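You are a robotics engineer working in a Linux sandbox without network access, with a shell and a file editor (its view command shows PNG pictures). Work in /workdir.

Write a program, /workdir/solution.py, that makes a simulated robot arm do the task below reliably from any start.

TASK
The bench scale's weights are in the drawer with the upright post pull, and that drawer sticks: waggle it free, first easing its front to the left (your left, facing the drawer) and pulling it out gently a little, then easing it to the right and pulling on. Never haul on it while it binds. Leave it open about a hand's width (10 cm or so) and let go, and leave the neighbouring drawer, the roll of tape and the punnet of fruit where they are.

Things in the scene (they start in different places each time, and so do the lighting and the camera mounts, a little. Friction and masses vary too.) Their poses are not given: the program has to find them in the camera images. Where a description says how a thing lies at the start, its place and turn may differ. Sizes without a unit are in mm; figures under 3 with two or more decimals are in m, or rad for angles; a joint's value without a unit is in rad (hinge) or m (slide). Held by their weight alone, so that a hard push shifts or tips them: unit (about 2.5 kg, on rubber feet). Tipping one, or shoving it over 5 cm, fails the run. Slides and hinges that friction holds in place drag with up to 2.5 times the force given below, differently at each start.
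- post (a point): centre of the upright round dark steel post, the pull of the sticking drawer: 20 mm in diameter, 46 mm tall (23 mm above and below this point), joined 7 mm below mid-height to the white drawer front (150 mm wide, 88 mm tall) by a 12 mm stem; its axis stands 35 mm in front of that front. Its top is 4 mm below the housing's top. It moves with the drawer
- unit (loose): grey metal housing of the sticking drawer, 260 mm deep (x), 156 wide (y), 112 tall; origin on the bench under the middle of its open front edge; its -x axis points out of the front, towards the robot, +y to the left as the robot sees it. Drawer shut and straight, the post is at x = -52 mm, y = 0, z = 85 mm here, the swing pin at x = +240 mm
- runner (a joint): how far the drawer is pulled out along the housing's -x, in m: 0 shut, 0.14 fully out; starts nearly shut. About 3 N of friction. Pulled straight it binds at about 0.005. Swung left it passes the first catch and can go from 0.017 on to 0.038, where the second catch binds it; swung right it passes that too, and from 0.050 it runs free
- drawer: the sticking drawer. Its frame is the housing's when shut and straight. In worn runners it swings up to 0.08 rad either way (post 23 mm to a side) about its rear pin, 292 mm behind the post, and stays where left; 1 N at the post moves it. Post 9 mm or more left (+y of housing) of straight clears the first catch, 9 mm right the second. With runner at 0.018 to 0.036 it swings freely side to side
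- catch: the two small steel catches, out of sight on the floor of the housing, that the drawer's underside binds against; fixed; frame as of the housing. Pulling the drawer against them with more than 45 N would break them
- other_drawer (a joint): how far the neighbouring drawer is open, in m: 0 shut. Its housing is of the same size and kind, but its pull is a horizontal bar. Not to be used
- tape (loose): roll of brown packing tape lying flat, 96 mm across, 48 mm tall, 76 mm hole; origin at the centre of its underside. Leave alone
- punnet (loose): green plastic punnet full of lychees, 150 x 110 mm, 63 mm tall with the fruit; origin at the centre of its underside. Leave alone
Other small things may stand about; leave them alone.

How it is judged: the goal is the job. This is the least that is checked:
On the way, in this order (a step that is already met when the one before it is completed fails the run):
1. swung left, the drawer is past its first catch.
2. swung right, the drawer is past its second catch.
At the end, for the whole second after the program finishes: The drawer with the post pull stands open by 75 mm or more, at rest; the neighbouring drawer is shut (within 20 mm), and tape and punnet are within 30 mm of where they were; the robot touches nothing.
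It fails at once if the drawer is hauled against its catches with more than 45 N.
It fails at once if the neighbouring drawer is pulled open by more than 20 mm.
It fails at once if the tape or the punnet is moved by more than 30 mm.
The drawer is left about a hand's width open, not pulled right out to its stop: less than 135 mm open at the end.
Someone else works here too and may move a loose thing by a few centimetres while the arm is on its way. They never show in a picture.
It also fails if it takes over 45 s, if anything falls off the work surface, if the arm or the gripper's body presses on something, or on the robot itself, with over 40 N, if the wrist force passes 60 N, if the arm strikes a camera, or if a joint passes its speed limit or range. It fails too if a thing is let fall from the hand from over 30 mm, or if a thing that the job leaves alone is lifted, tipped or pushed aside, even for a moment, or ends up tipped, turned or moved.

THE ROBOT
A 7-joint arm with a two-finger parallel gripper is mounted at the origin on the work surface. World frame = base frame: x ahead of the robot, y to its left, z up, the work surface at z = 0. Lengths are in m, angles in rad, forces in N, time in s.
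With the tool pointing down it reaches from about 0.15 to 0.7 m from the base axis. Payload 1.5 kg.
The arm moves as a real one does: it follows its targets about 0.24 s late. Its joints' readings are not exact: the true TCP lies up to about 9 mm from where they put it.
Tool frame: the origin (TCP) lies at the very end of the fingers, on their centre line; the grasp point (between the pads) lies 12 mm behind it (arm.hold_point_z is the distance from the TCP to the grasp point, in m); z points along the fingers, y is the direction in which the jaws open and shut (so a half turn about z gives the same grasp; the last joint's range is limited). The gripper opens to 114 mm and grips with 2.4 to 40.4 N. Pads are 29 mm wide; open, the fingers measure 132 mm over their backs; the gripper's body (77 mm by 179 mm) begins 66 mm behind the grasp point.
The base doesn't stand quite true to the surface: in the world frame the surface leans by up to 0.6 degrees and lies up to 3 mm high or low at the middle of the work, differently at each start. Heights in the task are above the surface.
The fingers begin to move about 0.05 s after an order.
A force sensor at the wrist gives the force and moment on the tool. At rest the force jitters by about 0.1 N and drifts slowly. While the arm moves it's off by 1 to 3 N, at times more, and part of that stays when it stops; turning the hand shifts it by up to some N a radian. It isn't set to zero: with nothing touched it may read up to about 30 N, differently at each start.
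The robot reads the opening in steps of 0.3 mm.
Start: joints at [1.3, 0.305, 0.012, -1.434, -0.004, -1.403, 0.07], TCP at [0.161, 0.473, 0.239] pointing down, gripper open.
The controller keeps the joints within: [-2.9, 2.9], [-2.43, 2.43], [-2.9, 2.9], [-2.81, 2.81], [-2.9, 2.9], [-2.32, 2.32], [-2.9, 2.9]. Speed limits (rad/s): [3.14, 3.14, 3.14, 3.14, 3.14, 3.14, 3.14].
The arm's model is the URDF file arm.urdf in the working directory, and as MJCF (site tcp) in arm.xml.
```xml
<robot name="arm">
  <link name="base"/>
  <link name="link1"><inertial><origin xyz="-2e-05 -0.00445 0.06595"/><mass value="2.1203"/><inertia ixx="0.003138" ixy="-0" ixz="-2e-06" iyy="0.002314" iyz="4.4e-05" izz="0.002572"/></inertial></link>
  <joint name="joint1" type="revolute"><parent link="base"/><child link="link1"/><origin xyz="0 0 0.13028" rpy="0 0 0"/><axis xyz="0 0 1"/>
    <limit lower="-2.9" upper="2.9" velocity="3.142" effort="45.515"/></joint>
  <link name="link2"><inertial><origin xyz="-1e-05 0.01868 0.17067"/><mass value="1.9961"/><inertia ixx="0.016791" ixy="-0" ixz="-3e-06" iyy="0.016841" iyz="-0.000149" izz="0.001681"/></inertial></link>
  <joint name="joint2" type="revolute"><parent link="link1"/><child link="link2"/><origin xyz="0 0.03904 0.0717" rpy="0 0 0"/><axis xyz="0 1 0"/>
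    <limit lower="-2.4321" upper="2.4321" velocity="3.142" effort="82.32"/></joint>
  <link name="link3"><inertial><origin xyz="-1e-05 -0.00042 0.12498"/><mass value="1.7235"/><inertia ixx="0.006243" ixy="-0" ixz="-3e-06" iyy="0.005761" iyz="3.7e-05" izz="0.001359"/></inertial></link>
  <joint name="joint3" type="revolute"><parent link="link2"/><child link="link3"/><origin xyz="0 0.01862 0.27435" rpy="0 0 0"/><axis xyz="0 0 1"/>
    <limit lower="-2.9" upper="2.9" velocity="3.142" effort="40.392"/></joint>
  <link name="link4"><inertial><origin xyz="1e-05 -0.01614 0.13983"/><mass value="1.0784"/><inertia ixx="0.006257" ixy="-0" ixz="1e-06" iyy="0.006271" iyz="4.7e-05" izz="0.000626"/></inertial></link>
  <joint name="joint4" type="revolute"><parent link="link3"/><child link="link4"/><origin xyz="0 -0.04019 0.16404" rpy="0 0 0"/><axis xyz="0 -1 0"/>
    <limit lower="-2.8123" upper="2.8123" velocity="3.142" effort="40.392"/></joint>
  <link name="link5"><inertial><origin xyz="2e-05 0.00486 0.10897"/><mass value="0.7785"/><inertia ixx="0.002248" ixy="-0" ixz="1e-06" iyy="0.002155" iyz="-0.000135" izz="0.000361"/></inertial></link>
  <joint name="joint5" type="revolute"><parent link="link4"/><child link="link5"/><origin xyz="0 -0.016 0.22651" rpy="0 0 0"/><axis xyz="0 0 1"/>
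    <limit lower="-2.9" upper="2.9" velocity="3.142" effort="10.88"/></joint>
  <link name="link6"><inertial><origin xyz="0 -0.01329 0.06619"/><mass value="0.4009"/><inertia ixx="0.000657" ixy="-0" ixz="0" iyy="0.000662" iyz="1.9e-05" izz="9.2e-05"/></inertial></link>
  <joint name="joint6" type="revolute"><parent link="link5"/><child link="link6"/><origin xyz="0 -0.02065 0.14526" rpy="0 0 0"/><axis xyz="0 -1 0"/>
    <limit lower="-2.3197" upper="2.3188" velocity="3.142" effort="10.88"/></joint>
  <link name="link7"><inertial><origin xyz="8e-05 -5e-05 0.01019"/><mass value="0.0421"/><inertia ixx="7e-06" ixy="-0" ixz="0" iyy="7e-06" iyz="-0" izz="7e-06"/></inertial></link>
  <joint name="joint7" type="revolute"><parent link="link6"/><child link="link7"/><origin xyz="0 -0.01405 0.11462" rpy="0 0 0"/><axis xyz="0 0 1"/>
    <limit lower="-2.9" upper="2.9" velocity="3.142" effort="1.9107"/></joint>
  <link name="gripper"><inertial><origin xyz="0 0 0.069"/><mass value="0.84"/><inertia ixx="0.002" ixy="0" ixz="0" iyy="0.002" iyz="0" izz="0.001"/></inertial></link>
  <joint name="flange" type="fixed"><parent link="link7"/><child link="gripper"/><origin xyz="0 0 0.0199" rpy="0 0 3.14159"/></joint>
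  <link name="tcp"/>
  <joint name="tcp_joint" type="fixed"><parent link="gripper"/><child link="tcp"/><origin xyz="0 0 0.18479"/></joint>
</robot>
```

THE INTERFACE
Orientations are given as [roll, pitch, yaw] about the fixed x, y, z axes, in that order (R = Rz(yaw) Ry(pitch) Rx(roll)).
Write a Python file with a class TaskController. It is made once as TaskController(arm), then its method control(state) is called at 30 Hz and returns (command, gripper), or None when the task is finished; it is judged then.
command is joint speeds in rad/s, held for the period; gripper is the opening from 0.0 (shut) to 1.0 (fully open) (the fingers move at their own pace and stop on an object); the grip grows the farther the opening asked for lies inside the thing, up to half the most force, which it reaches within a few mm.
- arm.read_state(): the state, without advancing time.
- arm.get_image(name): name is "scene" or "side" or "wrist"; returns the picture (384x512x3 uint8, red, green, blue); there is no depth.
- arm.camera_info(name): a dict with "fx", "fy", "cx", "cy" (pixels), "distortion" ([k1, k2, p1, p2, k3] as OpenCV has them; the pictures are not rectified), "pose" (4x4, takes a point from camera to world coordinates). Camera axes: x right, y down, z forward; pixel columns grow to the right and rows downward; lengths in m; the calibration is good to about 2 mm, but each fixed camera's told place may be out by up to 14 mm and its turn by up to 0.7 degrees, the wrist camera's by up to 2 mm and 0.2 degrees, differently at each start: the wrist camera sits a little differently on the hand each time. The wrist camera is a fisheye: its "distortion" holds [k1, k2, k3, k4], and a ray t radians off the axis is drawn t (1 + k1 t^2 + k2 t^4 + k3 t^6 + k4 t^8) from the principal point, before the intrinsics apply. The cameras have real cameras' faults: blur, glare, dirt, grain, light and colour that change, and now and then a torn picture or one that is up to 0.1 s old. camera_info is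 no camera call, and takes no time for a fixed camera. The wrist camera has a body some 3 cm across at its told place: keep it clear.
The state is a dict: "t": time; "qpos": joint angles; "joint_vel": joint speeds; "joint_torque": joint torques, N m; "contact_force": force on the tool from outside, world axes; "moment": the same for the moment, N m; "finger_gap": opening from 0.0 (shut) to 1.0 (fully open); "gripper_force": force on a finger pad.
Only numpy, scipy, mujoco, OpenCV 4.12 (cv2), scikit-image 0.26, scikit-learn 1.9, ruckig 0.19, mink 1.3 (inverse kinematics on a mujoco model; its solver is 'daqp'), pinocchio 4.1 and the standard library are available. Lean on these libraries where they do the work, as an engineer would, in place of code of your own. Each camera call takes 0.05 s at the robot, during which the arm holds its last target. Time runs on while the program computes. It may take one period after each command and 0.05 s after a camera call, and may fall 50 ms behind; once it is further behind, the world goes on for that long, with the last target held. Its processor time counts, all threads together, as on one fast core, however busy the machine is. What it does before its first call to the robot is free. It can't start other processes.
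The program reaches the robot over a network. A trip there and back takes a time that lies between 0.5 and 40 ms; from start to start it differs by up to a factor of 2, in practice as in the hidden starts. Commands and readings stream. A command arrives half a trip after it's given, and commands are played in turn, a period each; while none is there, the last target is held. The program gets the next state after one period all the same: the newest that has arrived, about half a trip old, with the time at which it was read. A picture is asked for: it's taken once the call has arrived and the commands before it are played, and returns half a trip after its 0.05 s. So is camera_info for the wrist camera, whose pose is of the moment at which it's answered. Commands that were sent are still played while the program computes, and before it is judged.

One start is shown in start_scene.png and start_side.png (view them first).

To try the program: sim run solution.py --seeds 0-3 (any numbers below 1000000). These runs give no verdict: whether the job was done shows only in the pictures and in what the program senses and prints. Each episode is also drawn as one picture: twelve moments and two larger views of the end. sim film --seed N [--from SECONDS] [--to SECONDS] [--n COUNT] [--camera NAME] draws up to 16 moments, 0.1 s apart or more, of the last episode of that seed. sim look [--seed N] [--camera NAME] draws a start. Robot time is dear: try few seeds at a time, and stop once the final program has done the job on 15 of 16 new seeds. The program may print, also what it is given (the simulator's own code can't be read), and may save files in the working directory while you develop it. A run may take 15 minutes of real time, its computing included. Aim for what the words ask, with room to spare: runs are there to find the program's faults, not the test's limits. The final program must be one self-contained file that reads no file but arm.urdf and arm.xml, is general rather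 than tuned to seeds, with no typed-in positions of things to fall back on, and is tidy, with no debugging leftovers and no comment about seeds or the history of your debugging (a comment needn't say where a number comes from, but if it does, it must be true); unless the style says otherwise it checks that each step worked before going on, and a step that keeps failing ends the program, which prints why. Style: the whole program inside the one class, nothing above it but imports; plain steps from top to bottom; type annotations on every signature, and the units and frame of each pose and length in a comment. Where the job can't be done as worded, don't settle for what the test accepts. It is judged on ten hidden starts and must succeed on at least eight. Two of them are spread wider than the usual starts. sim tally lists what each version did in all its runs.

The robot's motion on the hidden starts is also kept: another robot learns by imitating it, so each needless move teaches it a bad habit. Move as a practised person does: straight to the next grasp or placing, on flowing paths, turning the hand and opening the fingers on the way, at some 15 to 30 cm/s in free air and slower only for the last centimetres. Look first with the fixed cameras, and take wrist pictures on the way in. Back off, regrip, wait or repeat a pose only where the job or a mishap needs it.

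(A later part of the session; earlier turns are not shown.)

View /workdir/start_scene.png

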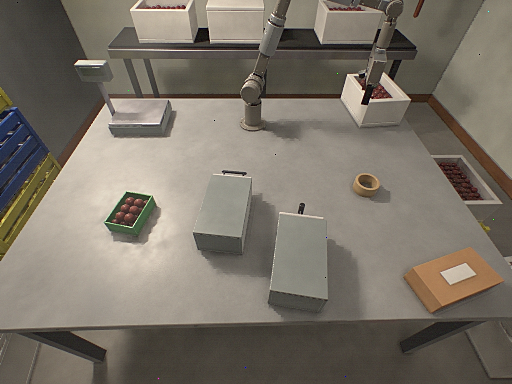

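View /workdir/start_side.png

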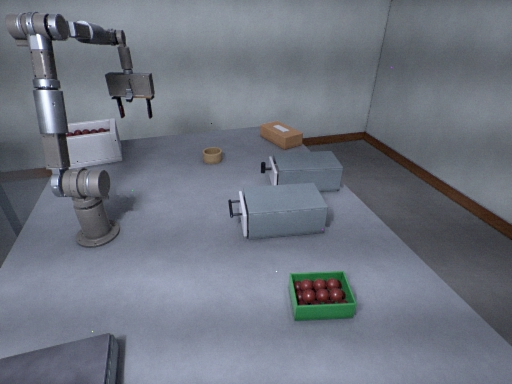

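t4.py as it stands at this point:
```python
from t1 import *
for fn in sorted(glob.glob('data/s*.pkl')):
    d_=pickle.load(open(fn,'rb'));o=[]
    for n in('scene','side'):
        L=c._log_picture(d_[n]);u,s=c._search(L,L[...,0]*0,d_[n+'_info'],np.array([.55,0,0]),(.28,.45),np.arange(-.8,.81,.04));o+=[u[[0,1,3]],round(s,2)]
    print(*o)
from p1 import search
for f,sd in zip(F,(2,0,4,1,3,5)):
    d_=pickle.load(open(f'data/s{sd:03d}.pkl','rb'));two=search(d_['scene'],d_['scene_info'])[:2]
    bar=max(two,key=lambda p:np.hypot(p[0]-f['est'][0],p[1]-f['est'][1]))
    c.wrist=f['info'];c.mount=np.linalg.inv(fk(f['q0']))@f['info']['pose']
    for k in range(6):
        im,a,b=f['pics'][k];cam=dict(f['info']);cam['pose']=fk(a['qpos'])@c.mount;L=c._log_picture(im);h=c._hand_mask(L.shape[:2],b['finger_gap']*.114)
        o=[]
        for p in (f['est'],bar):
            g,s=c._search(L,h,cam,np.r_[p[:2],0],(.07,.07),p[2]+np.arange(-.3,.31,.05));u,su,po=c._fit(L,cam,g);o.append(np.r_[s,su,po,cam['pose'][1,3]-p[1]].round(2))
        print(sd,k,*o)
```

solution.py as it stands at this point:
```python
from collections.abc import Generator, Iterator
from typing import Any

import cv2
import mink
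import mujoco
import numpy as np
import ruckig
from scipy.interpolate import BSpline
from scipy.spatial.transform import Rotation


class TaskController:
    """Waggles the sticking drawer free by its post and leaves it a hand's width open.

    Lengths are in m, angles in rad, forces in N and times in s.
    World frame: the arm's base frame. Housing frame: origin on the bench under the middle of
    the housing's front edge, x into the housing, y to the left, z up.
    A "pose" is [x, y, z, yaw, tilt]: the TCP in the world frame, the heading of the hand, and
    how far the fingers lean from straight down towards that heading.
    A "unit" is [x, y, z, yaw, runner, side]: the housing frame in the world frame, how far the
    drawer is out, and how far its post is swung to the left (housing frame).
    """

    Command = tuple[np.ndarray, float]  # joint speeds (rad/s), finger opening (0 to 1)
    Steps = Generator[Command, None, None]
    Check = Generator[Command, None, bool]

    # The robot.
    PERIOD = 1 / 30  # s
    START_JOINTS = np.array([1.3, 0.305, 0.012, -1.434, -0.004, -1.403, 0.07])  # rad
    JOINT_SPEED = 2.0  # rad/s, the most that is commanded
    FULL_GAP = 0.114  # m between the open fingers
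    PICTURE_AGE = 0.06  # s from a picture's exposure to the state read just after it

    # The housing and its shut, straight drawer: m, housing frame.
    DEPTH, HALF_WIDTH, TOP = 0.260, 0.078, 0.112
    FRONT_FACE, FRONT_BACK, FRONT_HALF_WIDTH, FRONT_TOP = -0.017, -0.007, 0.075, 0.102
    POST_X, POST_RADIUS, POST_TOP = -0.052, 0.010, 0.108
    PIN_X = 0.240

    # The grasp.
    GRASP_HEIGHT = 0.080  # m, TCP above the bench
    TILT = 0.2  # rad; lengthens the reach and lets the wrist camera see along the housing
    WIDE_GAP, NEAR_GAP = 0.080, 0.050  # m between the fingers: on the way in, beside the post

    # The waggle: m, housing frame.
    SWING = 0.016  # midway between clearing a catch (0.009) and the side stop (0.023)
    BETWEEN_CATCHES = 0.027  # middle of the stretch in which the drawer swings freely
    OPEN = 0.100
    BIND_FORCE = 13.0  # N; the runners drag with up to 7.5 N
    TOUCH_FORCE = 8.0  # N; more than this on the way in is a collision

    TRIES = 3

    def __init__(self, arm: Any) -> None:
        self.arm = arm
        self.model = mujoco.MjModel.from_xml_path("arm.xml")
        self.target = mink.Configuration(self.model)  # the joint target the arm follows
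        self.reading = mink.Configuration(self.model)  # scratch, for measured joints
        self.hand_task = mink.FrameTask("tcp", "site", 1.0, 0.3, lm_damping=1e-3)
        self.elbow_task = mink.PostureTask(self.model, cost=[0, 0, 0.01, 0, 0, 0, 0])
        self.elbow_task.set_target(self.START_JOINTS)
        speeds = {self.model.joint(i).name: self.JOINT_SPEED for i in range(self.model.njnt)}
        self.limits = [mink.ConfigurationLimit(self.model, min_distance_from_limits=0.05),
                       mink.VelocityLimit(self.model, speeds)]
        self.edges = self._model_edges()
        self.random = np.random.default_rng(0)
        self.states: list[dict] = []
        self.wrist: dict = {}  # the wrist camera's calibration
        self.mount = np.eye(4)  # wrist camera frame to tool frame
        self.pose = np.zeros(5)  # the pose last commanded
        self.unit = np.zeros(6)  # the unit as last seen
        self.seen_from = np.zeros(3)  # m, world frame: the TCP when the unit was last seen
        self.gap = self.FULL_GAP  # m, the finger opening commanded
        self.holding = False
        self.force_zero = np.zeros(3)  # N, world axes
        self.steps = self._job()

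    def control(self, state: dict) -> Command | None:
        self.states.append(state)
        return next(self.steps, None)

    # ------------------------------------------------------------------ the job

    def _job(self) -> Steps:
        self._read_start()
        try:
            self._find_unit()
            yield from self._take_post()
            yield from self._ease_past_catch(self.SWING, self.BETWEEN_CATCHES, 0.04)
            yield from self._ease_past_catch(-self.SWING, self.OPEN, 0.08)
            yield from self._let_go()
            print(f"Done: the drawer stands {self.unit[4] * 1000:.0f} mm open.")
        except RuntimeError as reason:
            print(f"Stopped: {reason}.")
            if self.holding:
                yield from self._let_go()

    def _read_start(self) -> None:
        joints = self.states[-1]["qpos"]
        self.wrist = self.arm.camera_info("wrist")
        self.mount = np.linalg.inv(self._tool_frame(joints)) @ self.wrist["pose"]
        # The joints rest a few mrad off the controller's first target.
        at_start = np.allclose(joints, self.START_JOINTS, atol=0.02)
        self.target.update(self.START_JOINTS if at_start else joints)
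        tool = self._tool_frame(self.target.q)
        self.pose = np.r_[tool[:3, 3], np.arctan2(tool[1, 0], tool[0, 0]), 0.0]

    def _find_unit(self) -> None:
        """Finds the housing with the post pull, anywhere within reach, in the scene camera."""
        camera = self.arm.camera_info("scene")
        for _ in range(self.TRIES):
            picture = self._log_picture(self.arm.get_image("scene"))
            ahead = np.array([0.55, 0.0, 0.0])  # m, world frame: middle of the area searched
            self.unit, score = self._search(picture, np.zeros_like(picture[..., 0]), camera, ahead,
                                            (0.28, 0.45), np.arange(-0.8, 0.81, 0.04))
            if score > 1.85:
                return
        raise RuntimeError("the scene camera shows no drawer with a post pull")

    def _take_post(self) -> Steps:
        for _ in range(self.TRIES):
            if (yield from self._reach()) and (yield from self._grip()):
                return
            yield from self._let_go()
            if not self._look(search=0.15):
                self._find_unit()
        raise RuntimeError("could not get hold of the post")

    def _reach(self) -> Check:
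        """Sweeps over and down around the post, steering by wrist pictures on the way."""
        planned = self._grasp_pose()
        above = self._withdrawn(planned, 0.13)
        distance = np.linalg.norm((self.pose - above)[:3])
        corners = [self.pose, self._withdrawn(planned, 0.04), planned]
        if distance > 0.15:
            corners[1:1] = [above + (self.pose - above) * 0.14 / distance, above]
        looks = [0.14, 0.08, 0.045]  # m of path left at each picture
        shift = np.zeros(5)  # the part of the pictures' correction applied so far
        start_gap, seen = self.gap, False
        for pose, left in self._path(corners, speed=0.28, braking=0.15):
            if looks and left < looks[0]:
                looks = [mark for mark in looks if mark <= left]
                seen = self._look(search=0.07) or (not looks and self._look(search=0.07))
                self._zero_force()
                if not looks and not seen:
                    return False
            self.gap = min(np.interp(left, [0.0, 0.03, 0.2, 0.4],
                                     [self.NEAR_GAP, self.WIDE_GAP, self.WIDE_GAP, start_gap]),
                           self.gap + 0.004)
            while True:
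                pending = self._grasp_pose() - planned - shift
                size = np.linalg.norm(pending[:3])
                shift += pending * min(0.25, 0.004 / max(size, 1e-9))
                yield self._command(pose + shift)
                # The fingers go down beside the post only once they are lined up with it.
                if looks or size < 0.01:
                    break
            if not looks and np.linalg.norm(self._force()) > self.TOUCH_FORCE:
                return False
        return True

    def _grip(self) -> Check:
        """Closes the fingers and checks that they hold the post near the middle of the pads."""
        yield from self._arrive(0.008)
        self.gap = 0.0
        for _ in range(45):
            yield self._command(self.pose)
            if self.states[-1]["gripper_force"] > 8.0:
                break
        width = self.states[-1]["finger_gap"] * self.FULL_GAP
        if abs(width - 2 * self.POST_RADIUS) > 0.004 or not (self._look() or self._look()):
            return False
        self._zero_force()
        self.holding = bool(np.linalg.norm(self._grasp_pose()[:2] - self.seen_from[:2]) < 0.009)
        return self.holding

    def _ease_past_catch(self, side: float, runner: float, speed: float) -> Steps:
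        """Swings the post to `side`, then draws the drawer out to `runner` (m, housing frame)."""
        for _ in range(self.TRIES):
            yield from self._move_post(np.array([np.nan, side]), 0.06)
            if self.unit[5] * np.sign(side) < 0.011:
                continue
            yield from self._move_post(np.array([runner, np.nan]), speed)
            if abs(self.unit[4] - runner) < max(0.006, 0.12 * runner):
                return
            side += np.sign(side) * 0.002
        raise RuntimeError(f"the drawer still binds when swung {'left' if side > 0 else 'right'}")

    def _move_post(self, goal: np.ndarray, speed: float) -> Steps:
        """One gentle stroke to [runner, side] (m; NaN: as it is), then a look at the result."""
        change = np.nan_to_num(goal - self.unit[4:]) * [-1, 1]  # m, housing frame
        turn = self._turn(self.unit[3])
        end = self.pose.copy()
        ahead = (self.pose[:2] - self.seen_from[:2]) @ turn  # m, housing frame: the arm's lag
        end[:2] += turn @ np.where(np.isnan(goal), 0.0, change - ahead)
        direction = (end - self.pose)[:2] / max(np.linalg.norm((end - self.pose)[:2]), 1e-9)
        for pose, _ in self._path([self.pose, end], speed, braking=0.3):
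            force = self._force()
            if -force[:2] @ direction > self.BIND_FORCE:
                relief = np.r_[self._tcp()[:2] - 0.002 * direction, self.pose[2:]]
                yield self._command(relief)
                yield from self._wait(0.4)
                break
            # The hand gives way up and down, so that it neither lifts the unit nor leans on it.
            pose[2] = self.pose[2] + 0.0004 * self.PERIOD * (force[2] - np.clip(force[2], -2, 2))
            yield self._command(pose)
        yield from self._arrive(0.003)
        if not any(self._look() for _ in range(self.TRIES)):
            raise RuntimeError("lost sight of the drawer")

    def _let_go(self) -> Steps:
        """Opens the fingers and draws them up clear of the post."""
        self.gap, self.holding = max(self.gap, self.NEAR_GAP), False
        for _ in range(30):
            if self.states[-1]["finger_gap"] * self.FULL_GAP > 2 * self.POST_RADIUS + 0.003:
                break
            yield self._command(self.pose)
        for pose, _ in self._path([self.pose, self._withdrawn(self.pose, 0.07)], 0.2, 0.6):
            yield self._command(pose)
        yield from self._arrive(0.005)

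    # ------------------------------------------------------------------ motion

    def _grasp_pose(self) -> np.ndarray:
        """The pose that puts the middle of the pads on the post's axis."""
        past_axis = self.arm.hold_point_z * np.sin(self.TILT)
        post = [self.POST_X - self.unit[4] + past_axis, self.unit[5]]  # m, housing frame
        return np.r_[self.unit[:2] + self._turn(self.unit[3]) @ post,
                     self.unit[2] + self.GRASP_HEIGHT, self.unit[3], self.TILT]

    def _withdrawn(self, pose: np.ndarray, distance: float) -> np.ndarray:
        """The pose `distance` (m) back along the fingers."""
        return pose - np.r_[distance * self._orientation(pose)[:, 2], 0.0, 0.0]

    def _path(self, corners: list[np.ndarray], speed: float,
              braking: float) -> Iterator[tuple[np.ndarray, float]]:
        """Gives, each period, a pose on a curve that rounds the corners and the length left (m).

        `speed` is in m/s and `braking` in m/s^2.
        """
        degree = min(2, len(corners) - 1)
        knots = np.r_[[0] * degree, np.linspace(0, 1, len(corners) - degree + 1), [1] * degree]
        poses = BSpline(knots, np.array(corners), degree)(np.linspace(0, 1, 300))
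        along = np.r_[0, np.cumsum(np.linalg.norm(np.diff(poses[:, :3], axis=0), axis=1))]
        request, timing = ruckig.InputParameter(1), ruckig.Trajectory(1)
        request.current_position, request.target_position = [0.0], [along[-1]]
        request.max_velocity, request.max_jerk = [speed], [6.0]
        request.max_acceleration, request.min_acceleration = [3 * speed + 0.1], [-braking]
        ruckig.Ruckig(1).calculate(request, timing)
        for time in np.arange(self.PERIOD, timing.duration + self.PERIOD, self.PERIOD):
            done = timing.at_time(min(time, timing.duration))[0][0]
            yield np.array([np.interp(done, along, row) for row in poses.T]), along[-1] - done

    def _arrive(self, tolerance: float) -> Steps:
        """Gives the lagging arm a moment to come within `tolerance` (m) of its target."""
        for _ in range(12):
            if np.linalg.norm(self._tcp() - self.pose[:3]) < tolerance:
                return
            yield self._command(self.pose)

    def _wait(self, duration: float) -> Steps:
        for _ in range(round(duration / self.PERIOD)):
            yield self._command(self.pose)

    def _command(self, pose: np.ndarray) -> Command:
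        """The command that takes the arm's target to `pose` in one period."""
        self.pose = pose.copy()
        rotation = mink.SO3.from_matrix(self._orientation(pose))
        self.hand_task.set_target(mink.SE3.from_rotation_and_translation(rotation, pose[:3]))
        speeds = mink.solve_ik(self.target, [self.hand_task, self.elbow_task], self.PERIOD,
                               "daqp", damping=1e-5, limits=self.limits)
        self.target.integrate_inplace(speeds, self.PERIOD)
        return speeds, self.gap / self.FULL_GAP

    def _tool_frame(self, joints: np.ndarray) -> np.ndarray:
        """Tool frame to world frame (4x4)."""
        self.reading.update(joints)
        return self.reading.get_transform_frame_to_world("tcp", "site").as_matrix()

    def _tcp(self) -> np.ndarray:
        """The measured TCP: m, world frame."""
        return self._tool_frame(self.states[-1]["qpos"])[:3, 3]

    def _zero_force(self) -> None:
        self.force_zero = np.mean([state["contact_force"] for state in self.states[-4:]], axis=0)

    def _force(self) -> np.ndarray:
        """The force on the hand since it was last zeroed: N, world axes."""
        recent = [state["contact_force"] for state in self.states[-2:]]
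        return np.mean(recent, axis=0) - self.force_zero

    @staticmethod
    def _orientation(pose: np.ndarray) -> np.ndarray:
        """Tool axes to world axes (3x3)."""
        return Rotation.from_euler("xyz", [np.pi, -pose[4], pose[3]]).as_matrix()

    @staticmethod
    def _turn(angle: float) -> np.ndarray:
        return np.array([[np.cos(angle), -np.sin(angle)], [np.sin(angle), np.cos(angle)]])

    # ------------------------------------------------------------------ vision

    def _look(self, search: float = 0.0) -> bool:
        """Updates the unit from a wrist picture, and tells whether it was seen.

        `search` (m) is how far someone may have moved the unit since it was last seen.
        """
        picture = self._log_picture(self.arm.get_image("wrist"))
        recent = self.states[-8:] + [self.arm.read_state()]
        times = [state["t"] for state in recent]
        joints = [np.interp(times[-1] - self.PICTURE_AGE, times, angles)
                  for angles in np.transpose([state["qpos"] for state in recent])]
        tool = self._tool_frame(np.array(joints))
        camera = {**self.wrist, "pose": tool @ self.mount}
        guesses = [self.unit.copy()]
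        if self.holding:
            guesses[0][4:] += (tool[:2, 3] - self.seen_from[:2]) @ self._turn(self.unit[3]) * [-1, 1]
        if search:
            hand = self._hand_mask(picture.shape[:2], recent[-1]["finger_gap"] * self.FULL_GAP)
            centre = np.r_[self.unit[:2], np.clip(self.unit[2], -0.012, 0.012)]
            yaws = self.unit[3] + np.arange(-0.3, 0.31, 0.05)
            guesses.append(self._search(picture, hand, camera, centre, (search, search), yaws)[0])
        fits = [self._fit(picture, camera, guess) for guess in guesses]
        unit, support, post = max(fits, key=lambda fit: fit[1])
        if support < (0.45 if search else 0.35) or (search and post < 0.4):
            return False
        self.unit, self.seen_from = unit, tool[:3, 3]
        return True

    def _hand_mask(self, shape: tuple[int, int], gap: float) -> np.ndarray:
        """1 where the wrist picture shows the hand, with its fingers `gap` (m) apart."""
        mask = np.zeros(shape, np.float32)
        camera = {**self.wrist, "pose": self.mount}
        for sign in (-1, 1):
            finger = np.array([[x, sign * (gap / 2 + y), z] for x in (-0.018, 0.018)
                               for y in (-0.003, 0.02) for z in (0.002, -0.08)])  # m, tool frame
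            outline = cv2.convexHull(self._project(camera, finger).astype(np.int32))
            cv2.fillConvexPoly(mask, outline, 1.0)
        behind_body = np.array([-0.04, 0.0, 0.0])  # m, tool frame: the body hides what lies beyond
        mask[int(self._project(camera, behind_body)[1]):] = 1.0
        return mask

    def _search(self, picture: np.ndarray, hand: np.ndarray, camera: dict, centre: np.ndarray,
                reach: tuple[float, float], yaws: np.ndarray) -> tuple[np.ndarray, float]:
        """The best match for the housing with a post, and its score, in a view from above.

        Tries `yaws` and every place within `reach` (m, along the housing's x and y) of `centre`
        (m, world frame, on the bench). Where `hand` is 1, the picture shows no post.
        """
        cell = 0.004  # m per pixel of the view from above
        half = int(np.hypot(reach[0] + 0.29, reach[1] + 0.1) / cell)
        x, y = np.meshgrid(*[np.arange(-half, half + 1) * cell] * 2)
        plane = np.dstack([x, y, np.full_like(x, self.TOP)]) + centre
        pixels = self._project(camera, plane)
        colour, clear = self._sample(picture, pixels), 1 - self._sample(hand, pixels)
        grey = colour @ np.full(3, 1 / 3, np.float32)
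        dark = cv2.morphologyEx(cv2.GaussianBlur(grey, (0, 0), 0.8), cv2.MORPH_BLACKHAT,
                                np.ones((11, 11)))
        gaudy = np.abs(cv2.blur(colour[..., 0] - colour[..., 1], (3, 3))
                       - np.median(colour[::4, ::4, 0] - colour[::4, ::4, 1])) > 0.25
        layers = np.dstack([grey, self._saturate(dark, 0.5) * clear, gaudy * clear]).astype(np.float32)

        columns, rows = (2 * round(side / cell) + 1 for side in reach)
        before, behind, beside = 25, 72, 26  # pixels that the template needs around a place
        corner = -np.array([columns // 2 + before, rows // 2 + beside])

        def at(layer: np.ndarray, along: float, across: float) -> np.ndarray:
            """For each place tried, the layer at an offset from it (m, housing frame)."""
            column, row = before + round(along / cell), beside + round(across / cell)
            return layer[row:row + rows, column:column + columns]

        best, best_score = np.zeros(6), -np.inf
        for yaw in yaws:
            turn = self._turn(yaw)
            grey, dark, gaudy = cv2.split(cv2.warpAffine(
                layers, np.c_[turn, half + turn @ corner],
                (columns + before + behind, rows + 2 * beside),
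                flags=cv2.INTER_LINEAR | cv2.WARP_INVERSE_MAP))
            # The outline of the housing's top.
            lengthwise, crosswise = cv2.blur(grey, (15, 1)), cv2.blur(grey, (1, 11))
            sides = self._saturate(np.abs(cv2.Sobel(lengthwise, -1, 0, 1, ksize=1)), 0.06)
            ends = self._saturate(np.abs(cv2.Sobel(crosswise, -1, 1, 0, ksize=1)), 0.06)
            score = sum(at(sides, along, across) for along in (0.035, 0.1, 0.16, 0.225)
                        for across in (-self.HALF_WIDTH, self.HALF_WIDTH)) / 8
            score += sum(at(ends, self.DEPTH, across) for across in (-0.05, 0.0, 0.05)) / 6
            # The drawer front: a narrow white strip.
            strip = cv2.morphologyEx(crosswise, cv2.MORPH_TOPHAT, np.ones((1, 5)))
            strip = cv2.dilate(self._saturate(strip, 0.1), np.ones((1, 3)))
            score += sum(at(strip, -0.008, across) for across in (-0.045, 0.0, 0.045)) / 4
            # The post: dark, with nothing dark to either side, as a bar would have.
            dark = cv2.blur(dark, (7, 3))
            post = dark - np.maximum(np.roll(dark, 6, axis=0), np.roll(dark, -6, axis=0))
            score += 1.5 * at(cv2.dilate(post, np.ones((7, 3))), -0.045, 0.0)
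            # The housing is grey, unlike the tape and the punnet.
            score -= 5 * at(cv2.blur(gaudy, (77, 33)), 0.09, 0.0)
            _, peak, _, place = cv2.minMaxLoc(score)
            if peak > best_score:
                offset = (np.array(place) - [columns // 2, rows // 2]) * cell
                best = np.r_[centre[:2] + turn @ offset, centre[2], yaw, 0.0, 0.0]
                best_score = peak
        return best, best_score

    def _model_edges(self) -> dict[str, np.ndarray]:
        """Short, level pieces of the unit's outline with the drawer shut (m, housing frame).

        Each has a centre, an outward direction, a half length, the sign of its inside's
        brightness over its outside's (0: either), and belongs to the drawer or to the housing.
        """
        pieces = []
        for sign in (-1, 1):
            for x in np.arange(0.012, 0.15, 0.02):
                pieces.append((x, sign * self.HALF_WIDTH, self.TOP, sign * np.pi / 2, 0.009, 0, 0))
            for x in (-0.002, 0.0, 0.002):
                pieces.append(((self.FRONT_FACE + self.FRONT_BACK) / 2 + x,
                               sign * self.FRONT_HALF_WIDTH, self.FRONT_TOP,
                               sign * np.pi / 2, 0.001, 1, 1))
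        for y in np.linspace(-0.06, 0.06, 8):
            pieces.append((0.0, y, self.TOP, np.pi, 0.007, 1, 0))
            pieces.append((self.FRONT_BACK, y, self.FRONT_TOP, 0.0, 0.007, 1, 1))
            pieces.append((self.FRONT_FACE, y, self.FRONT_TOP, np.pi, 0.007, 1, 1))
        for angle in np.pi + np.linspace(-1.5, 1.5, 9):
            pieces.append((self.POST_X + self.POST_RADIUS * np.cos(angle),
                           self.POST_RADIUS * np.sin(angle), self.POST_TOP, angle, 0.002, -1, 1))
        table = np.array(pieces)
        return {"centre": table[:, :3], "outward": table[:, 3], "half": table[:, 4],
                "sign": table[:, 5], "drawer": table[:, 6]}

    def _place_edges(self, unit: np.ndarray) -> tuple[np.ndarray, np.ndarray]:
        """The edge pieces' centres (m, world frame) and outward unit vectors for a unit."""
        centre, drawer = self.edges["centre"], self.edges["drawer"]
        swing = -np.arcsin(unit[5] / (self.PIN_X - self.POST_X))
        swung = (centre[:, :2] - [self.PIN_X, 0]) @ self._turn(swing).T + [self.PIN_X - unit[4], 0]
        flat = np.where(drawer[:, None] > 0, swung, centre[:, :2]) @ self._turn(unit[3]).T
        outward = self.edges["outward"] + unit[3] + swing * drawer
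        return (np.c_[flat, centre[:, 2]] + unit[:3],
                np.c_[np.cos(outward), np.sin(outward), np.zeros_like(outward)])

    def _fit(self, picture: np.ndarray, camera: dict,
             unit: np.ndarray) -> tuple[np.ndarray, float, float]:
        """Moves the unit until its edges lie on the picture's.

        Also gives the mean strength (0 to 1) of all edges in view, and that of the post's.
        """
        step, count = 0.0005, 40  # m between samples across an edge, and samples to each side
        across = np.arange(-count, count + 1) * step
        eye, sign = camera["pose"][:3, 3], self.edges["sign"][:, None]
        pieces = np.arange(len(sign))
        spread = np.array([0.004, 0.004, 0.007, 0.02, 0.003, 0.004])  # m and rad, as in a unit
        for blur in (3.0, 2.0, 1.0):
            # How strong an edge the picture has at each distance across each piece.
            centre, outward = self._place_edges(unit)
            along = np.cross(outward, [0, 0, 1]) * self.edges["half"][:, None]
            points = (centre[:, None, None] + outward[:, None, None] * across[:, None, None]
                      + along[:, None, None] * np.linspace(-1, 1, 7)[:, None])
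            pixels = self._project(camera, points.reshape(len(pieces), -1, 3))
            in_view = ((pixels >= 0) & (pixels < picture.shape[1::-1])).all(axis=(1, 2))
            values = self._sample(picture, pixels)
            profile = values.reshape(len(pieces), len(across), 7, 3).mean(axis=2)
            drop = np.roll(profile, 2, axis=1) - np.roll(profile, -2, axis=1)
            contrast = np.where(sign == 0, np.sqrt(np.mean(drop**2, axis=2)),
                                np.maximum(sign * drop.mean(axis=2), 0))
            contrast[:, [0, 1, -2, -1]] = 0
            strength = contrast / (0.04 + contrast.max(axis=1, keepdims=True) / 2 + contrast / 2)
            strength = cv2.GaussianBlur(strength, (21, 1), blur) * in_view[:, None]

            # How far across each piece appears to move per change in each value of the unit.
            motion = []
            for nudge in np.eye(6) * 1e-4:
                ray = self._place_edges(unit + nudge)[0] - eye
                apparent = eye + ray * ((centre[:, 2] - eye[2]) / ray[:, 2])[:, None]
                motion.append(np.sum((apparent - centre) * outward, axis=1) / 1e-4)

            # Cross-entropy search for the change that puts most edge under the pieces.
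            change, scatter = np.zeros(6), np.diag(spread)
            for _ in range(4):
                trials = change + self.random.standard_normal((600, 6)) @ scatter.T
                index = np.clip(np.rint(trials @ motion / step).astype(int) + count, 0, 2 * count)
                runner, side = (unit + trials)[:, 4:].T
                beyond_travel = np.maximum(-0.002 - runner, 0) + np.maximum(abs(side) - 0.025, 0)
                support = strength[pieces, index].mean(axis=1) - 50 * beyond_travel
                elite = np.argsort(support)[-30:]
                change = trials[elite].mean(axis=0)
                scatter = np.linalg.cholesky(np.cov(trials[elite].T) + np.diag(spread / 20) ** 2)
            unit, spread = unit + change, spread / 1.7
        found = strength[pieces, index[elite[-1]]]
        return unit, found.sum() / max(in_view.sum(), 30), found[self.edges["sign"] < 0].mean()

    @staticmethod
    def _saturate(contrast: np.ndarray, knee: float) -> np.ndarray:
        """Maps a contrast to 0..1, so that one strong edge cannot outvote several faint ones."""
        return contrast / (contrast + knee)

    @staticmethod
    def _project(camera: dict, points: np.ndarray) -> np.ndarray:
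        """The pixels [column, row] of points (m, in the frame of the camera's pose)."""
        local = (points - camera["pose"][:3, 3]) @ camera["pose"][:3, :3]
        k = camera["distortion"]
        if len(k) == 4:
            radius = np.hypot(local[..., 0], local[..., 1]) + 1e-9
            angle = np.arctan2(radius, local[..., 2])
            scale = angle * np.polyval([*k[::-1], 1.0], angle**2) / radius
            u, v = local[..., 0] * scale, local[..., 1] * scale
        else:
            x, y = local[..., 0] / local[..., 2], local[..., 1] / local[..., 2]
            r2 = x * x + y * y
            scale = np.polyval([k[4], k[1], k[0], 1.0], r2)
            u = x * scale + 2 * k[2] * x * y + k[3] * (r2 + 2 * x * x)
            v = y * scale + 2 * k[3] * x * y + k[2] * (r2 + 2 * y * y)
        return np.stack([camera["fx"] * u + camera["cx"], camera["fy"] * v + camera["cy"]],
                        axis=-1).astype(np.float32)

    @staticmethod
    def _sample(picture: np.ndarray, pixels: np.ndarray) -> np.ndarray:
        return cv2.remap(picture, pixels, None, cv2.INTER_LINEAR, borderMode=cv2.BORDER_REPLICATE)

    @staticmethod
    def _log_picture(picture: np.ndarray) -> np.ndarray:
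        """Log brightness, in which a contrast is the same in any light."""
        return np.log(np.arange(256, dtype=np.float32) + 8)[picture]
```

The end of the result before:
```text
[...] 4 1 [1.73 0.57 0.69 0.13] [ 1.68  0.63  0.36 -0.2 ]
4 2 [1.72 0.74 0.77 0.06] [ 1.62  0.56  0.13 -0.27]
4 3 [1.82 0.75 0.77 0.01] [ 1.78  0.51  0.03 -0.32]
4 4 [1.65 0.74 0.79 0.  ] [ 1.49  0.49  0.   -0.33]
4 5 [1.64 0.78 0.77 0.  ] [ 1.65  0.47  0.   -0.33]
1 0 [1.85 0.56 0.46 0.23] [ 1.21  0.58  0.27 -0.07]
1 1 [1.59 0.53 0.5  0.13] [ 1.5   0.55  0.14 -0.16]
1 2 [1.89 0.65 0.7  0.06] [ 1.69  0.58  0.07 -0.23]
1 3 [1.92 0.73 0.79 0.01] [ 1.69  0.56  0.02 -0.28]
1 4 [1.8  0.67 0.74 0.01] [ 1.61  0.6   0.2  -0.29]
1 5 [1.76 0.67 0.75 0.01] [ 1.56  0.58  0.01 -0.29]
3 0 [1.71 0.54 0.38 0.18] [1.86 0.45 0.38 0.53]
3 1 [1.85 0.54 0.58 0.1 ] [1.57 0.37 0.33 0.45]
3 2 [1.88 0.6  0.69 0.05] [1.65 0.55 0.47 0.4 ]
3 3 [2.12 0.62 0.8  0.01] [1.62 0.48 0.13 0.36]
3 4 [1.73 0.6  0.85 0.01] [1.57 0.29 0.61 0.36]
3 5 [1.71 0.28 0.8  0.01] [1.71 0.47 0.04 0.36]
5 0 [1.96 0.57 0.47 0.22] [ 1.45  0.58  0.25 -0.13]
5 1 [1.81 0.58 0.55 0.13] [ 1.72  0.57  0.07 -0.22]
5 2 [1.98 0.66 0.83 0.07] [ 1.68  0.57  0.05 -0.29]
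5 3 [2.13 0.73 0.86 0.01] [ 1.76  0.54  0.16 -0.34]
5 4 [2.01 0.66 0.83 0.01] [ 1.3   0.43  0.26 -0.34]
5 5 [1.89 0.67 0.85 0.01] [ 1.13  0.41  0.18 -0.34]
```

```bash
cd /workdir; python - <<'E'
s=open('solution.py').read()
s=s.replace('''        best, best_score = np.zeros(6), -np.inf
''','''        eye = camera["pose"][:3, 3] - centre
        parallax = (self.TOP - self.FRONT_TOP) * eye[0] / (eye[2] - self.TOP)
        strip_x = (self.FRONT_FACE + self.FRONT_BACK) / 2 + parallax
        best, best_score = np.zeros(6), -np.inf
''').replace("at(strip, -0.008, across)","at(strip, strip_x, across)")
s=s.replace("spread = np.array([0.004, 0.004, 0.007","spread = np.array([0.005, 0.004, 0.007")
a=s.index('    def _reach(');b=s.index('    def _grip(')
s=s[:a]+'''    def _reach(self) -> Check:
        """Sweeps over and down around the post, steering by two wrist pictures on the way."""
        planned = self._grasp_pose()
        above = self._withdrawn(planned, 0.13)
        distance = np.linalg.norm((self.pose - above)[:3])
        corners = [self.pose, self._withdrawn(planned, 0.05), planned]
        if distance > 0.15:
            corners[1:1] = [above + (self.pose - above) * 0.14 / distance, above]
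        looks = [0.13, 0.05]  # m of path left at each picture
        shift = np.zeros(5)  # the part of the pictures' correction applied so far
        start_gap = self.gap
        for pose, left in self._path(corners, speed=0.28, braking=0.25):
            if looks and left < looks[0]:
                looks = [mark for mark in looks if mark <= left]
                seen = self._look(search=0.07) or self._look(search=0.07)
                if not looks and not seen:
                    return False
                self._zero_force()
            gap = np.interp(left, [0.0, 0.03, 0.2, 0.4],
                            [self.NEAR_GAP, self.WIDE_GAP, self.WIDE_GAP, start_gap])
            self.gap = min(gap, self.gap + 0.004)
            while True:
                pending = self._grasp_pose() - planned - shift
                size = np.linalg.norm(pending[:3])
                shift += pending * min(0.25, 0.004 / max(size, 1e-9))
                yield self._command(pose + shift)
                # The fingers go down beside the post only once they are lined up with it.
                if looks or np.linalg.norm(pending[:2]) < 0.01:
                    break
            if not looks and self._force()[2] > self.TOUCH_FORCE:
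                yield self._command(np.r_[self._tcp() + [0.0, 0.0, 0.005], self.pose[3:]])
                return False
        return True

'''+s[b:]
open('solution.py','w').write(s)
E
OMP_NUM_THREADS=1 python t4.py | awk 'NR>16' | cut -c1-28 | paste - - -; cat solution.py dbg_tail.py > dbg.py; sim run dbg.py --seeds 3-10 | grep -v drawn
```

```text
2 0 [1.75 0.62 0.36 0.18] [0	2 1 [1.91 0.7  0.54 0.1 ] [1	2 2 [1.8  0.76 0.7  0.05] [1
2 3 [2.09 0.77 0.84 0.01] [0	2 4 [2.01 0.76 0.83 0.  ] [0	2 5 [1.82 0.76 0.82 0.  ] [0
0 0 [1.72 0.59 0.48 0.19] [1	0 1 [1.74 0.58 0.65 0.11] [1	0 2 [1.92 0.62 0.64 0.05] [1
0 3 [1.99 0.62 0.77 0.01] [1	0 4 [1.73 0.65 0.84 0.  ] [1	0 5 [1.79 0.66 0.83 0.  ] [1
4 0 [1.71 0.59 0.38 0.23] [ 	4 1 [1.69 0.57 0.69 0.13] [ 	4 2 [1.71 0.74 0.76 0.06] [ 
4 3 [1.78 0.76 0.8  0.01] [ 	4 4 [1.65 0.74 0.79 0.  ] [ 	4 5 [1.65 0.78 0.83 0.  ] [ 
1 0 [1.83 0.57 0.46 0.23] [ 	1 1 [1.6  0.55 0.49 0.13] [ 	1 2 [1.93 0.65 0.69 0.06] [ 
1 3 [1.93 0.73 0.76 0.01] [ 	1 4 [1.8  0.67 0.73 0.01] [ 	1 5 [1.77 0.67 0.75 0.01] [ 
3 0 [1.7  0.54 0.39 0.18] [1	3 1 [1.86 0.54 0.57 0.1 ] [1	3 2 [1.88 0.6  0.7  0.05] [1
3 3 [2.12 0.62 0.84 0.01] [1	3 4 [1.73 0.61 0.85 0.01] [1	3 5 [1.7  0.63 0.83 0.01] [1
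5 0 [1.89 0.58 0.49 0.22] [ 	5 1 [1.86 0.65 0.58 0.13] [ 	5 2 [1.98 0.66 0.83 0.07] [ 
5 3 [2.09 0.73 0.86 0.01] [ 	5 4 [1.99 0.66 0.82 0.01] [ 	5 5 [1.89 0.67 0.85 0.01] [ 
seed 3: ran (11.26 s, 0.05 s of it while the program computed)
  peaks (forces smoothed over 0.04 s; joint_speed as a share of its limit): {'wrist_N': 6.04, 'joint_speed': 0.25}
  printed:
    scene [ 0.57  -0.098  0.     0.2    0.     0.   ]
    2.68 look 1 [551.  -97.   -2.3 212.9   0.7   1. ] [np.float64(0.34), np.float64(0.71)] off [-52.9  72.5 134.4] F [ 3.2  0.2 -1.2]
    3.14 look 1 [ 555.3 -101.1   -6.4  205.8    2.5    1.5] [np.float64(0.74), np.float64(0.74)] off [-18.6   4.2  99.5] F [-2.  -0.   1.5]
    4.30 look 1 [ 555.7 -102.4   -8.   210.9    2.4    3.7] [np.float64(0.73)] off [-0.  -0.4  2.3] F [ 1.4  0.  -0.2]
    5.16 look 1 [ 555.6 -102.4   -8.3  209.6    2.4   12.9] [np.float64(0.71)] off [-0.2 -0.   1.6] F [ 0.4 -2.   0.5]
    6.22 look 1 [ 556.1 -101.8   -8.2  202.4   24.7   16.3] [np.float64(0.7)] off [-0.8 -0.4  1.9] F [ 3.6  1.5 -1.1]
    7.22 look 1 [ 556.3 -101.7   -7.4  206.1   28.   -13.6] [np.float64(0.72)] off [-2.  -0.8  0.8] F [ 0.8  2.2 -0.4]
    8.82 look 1 [ 555.5 -100.8   -7.6  196.9   97.9  -20.3] [np.float64(0.71)] off [-1.5 -0.3  1.5] F [ 3.6  1.5 -2.1]
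    Done: the drawer stands 98 mm open.
    Fmin [-0.8 -2.  -2.3] Fmax [5.4 3.8 1.2]
    runs/214184662089533.pkl
seed 4: ran (10.78 s, 0.08 s of it while the program computed)
  peaks (forces smoothed over 0.04 s; joint_speed as a share of its limit): {'wrist_N': 5.96, 'joint_speed': 0.18}
  printed:
    scene [0.618 0.164 0.    0.    0.    0.   ]
    2.08 look 1 [623.7 157.8  -6.9   7.6  -0.1  -2.5] [np.float64(0.57), np.float64(0.57)] off [-98.   59.5 139.2] F [-5.2  1.7 -0.9]
    2.50 look 1 [626.1 157.1  -8.8   7.5   1.3  -2.7] [np.float64(0.59), np.float64(0.59)] off [-27.3   5.5 100.2] F [ 1.2 -1.1 -0.6]
    3.67 look 1 [626.8 157.3  -5.4   1.2   2.7  -3.5] [np.float64(0.5)] off [ 0.8  0.3 -2.8] F [-0.5  1.  -0.1]
    4.62 look 1 [627.5 157.   -6.7   2.7   3.5  13.5] [np.float64(0.53)] off [ 0.6  0.2 -2.4] F [-0.5 -1.8  0.3]
    5.65 look 1 [626.4 156.5  -6.4   4.4  23.2  17.3] [np.float64(0.55)] off [ 0.4  0.1 -2. ] F [ 4.2 -1.2 -1.2]
    6.82 look 1 [625.7 157.7  -4.7   5.4  25.6 -15.7] [np.float64(0.5)] off [-1.3  0.3 -4.6] F [-0.8  2.1  0.4]
    8.35 look 1 [622.9 157.   -5.6   5.9  95.3 -17.9] [np.float64(0.5)] off [-1.   0.1 -2.9] F [ 4.   0.2 -0.9]
    Done: the drawer stands 95 mm open.
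    Fmin [-3.1 -2.9 -2.5] Fmax [6.3 2.6 1.7]
    runs/214184601397717.pkl
seed 5: ran (11.79 s, 0.11 s of it while the program computed)
  peaks (forces smoothed over 0.04 s; joint_speed as a share of its limit): {'wrist_N': 4.51, 'joint_speed': 0.22}
  printed:
    scene [ 0.684 -0.2    0.    -0.36   0.     0.   ]
    3.08 look 1 [ 674.  -201.3  -13.1 -384.     0.1    3.1] [np.float64(0.63), np.float64(0.58)] off [-69.3  79.6 145.5] F [ 2.2 -6.  -1.5]
    3.60 look 1 [ 675.1 -198.9  -10.9 -379.     1.1    2.3] [np.float64(0.66), np.float64(0.66)] off [-17.2  10.1  98.4] F [-0.2  0.3  0.2]
    4.76 look 1 [ 676.3 -200.4  -10.8 -373.7    1.9    3.3] [np.float64(0.62)] off [-0.7  0.4  0.5] F [0.3 0.3 0.2]
    5.72 look 1 [ 675.4 -200.2  -10.5 -372.6    1.1   12.2] [np.float64(0.63)] off [-0.4  0.6 -0.3] F [ 0.2 -2.4  0.1]
    6.74 look 1 [ 675.1 -199.7  -10.4 -376.5   23.3   14.7] [np.float64(0.67)] off [-0.7  0.9 -0.4] F [ 1.7 -3.3 -0.3]
    7.90 look 1 [ 675.4 -198.8  -10.2 -379.3   26.4  -14.3] [np.float64(0.69)] off [-1.6  0.7 -1. ] F [ 1.7  1.4 -0. ]
    9.36 look 1 [ 672.8 -198.6  -10.3 -377.1   95.1  -16.8] [np.float64(0.71)] off [-1.4  0.8 -0.3] F [ 3.2 -0.4 -0.5]
    Done: the drawer stands 95 mm open.
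    Fmin [-1.4 -3.5 -2.3] Fmax [5.2 1.8 1.2]
    runs/214185188791092.pkl
seed 6: ran (11.03 s, 0.06 s of it while the program computed)
  peaks (forces smoothed over 0.04 s; joint_speed as a share of its limit): {'wrist_N': 6.63, 'joint_speed': 0.22}
  printed:
    scene [ 0.684  0.128  0.    -0.16   0.     0.   ]
    2.28 look 1 [ 668.7  116.7   -6.  -165.2   -0.6    4.8] [np.float64(0.51), np.float64(0.59)] off [-82.2  60.1 139.2] F [-0.8  3.3  1.7]
    2.70 look 1 [ 669.9  117.6   -2.7 -165.5   -0.3    3.6] [np.float64(0.63), np.float64(0.63)] off [-19.    8.8  96.4] F [-0.4 -0.1  1.3]
    3.83 look 1 [ 671.6  117.5   -3.7 -168.3    1.     3.7] [np.float64(0.65)] off [-0.7  0.6  1.7] F [-0.7 -0.4 -0.9]
    4.74 look 1 [ 671.5  117.1   -3.6 -165.     1.    13.3] [np.float64(0.61)] off [-0.6  1.   0.2] F [-4.  -1.1  2.2]
    6.07 look 1 [ 670.4  117.1   -4.  -169.6   18.5   13. ] [np.float64(0.61)] off [-0.2  1.   2.1] F [ 5.4 -1.7 -2.1]
    6.75 look 1 [ 670.5  116.9   -4.2 -171.6   19.5   13.9] [np.float64(0.61)] off [-0.1  1.   2.4] F [ 5.4 -2.3 -2.3]
    7.34 look 1 [ 670.4  116.8   -4.2 -169.1   19.6   14.4] [np.float64(0.59)] off [-0.   1.   2.4] F [ 5.4 -2.5 -2.2]
    8.03 look 1 [ 670.3  117.3   -3.6 -170.4   20.1   14.8] [np.float64(0.62)] off [-0.1  0.9  1.7] F [ 5.3 -2.5 -2.1]
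    8.62 look 1 [ 670.4  117.1   -3.8 -169.9   20.3   15.1] [np.float64(0.62)] off [-0.  1.  2.] F [ 5.4 -2.5 -2. ]
    Stopped: the drawer still binds when swung left.
    Fmin [-4.  -2.7 -3. ] Fmax [7.  0.8 2.4]
    runs/214185425658347.pkl
seed 7: ran (11.48 s)
  peaks (forces smoothed over 0.04 s; joint_speed as a share of its limit): {'wrist_N': 6.78, 'joint_speed': 0.27}
  printed:
    scene [ 0.514 -0.211  0.    -0.32   0.     0.   ]
    2.79 look 1 [ 513.2 -220.8   -3.9 -276.2    2.1   -1.2] [np.float64(0.66), np.float64(0.67)] off [-58.   99.9 135.2] F [ 1.7 -6.   0.5]
    3.22 look 1 [ 513.6 -225.7   -7.4 -269.2    2.     1.9] [np.float64(0.73), np.float64(0.73)] off [-24.3  19.7 103.2] F [-0.8 -0.7  0.5]
    4.41 look 1 [ 515.5 -226.3   -7.1 -272.1    3.1    2.4] [np.float64(0.72)] off [-1.2 -0.7  0.2] F [-1.   0.7 -0. ]
    5.34 look 1 [ 515.2 -226.7   -7.4 -269.6    3.5   13.6] [np.float64(0.68)] off [-0.8 -0.3 -0.8] F [-0.9 -1.9  0.7]
    6.60 look 1 [ 515.4 -226.9   -6.8 -274.4   21.2   20.6] [np.float64(0.7)] off [-1.1 -0.4  0.7] F [ 5.1 -2.9 -2.3]
    7.86 look 1 [ 515.9 -226.1   -7.1 -274.3   22.4   -4.4] [np.float64(0.73)] off [-1.9 -0.6  1.6] F [ 5.8  1.1 -2.9]
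    8.45 look 1 [ 515.9 -226.1   -7.1 -274.7   22.5   -4.7] [np.float64(0.73)] off [-1.9 -0.6  1.6] F [ 5.7  1.1 -2.9]
    9.02 look 1 [ 515.9 -226.1   -7.1 -273.9   22.4   -4.6] [np.float64(0.73)] off [-1.9 -0.6  1.5] F [ 5.7  1.1 -2.9]
    Stopped: the drawer still binds when swung right.
    Fmin [-1.  -3.8 -3.5] Fmax [6.2 1.4 1.5]
    runs/214201620771832.pkl
seed 8: ran (10.96 s, 0.06 s of it while the program computed)
  peaks (forces smoothed over 0.04 s; joint_speed as a share of its limit): {'wrist_N': 5.94, 'joint_speed': 0.19}
  printed:
    scene [0.627 0.178 0.    0.16  0.    0.   ]
    2.06 look 1 [599.9 178.6  -8.6 143.8  -0.    1.9] [np.float64(0.37), np.float64(0.63)] off [-67.4  45.2 143.2] F [-1.9  3.   2.5]
    2.52 look 1 [600.2 180.   -9.2 146.9   0.8   1.5] [np.float64(0.61), np.float64(0.61)] off [-10.8  -1.2  98.3] F [ 0.3  0.2 -0.1]
    3.69 look 1 [601.1 181.3  -7.7 145.5   1.7   0.6] [np.float64(0.57)] off [ 0.  -0.6 -0.9] F [-0.6  0.3  0.5]
    4.62 look 1 [600.9 180.2  -7.8 149.4   1.3  14.2] [np.float64(0.59)] off [-0.1 -0.2 -1.5] F [ 1.9 -2.1  0.3]
    5.78 look 1 [600.5 180.2  -7.8 146.2  23.8  16.3] [np.float64(0.62)] off [-0.4 -0.2 -1.3] F [ 4.6 -1.4 -1.1]
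    6.93 look 1 [600.4 181.4  -7.8 140.9  26.8 -14.3] [np.float64(0.55)] off [-1.1 -1.  -1.8] F [0.2 2.2 0.7]
    8.53 look 1 [598.9 180.8  -8.3 127.4  96.4 -20.6] [np.float64(0.56)] off [-1.  -0.8 -0.4] F [ 4.1  1.3 -1.5]
    Done: the drawer stands 96 mm open.
    Fmin [-0.4 -2.3 -2.8] Fmax [5.7 3.2 0.7]
    runs/214200832184259.pkl
seed 9: ran (11.57 s, 0.05 s of it while the program computed)
  peaks (forces smoothed over 0.04 s; joint_speed as a share of its limit): {'wrist_N': 5.46, 'joint_speed': 0.27}
  printed:
    scene [ 0.572 -0.233  0.     0.32   0.     0.   ]
    3.14 look 1 [ 563.3 -232.     1.8  298.1    1.4   -2.8] [np.float64(0.72), np.float64(0.72)] off [-53.3  72.2 131.7] F [-4.  -2.7 -2.9]
    3.57 look 1 [ 566.9 -238.1   -4.9  297.7    2.1   -1.4] [np.float64(0.75), np.float64(0.74)] off [-22.4   4.1 105.4] F [-0.2 -0.4 -0.6]
    4.76 look 1 [ 568.3 -239.7   -5.9  302.3    2.5   -0.4] [np.float64(0.72)] off [-0.6  0.5  1.7] F [1.2 0.2 0.1]
    5.56 look 1 [ 568.3 -240.4   -6.3  303.6    2.4   13.6] [np.float64(0.71)] off [-0.8  0.7  0.9] F [ 0.4 -1.2  1.1]
    6.65 look 1 [ 567.9 -240.2   -6.   303.7   24.    18.1] [np.float64(0.7)] off [-1.2  0.2  1.1] F [ 3.2  2.6 -0.9]
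    7.71 look 1 [ 568.4 -239.    -5.5  300.6   28.4  -16.2] [np.float64(0.72)] off [-2.2 -0.5  0.4] F [-1.9  2.   0.9]
    9.14 look 1 [ 569.2 -237.7   -5.   292.3   98.4  -19.5] [np.float64(0.72)] off [-2.3 -0.4  0.4] F [ 2.7  2.1 -0.6]
    Done: the drawer stands 98 mm open.
    Fmin [-2.6 -1.7 -1.8] Fmax [5.  3.3 1.8]
    runs/214202005936009.pkl
seed 10: ran (12.65 s, 0.07 s of it while the program computed)
  peaks (forces smoothed over 0.04 s; joint_speed as a share of its limit): {'wrist_N': 6.11, 'joint_speed': 0.25}
  printed:
    scene [0.677 0.156 0.    0.2   0.    0.   ]
    2.27 look 1 [658.4 147.5   7.3 218.   -0.1   1.2] [np.float64(0.35), np.float64(0.52)] off [-79.8  55.3 126.2] F [2.7 8.3 4.1]
    2.73 look 1 [666.1 140.1  -8.5 211.5   1.3  -2.5] [np.float64(0.58), np.float64(0.58)] off [-22.4  13.1 106.7] F [-0.2  0.2 -0.1]
    3.96 look 1 [667.  140.5  -7.4 211.    2.2  -0.7] [np.float64(0.54)] off [ 0.3 -1.7 -0.5] F [-1.2  0.4  0.7]
    4.98 look 1 [667.6 140.   -7.2 214.3   2.7  13.4] [np.float64(0.56)] off [ 0.2 -1.3 -1. ] F [-0.3 -1.8  0.2]
    6.28 look 1 [665.9 139.9  -6.3 207.3  19.8  17.8] [np.float64(0.58)] off [-0.5 -1.2 -2.7] F [ 5.5 -0.4 -1.1]
    7.01 look 1 [665.7 140.   -6.5 205.8  20.1  18.2] [np.float64(0.58)] off [-0.4 -1.3 -2.4] F [ 5.4 -0.5 -1.1]
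    7.73 look 1 [665.6 139.9  -6.3 206.7  22.3  18.2] [np.float64(0.58)] off [-0.4 -1.1 -2.6] F [ 5.4 -0.5 -1. ]
    9.03 look 1 [665.9 140.1  -7.  213.2  24.2  -5.6] [np.float64(0.64)] off [-1.4 -1.9 -2. ] F [ 4.5  3.3 -0.9]
    9.66 look 1 [665.9 140.2  -7.  212.   24.3  -6.9] [np.float64(0.64)] off [-1.4 -2.  -2.1] F [ 4.4  3.2 -1.1]
    10.22 look 1 [665.9 140.3  -7.  211.7  24.3  -6.9] [np.float64(0.64)] off [-1.4 -2.  -2.1] F [ 4.5  3.2 -1.2]
    Stopped: the drawer still binds when swung right.
    Fmin [-1.7 -2.2 -1.5] Fmax [6.8 3.3 1. ]
    runs/214204168225820.pkl
8 run
```

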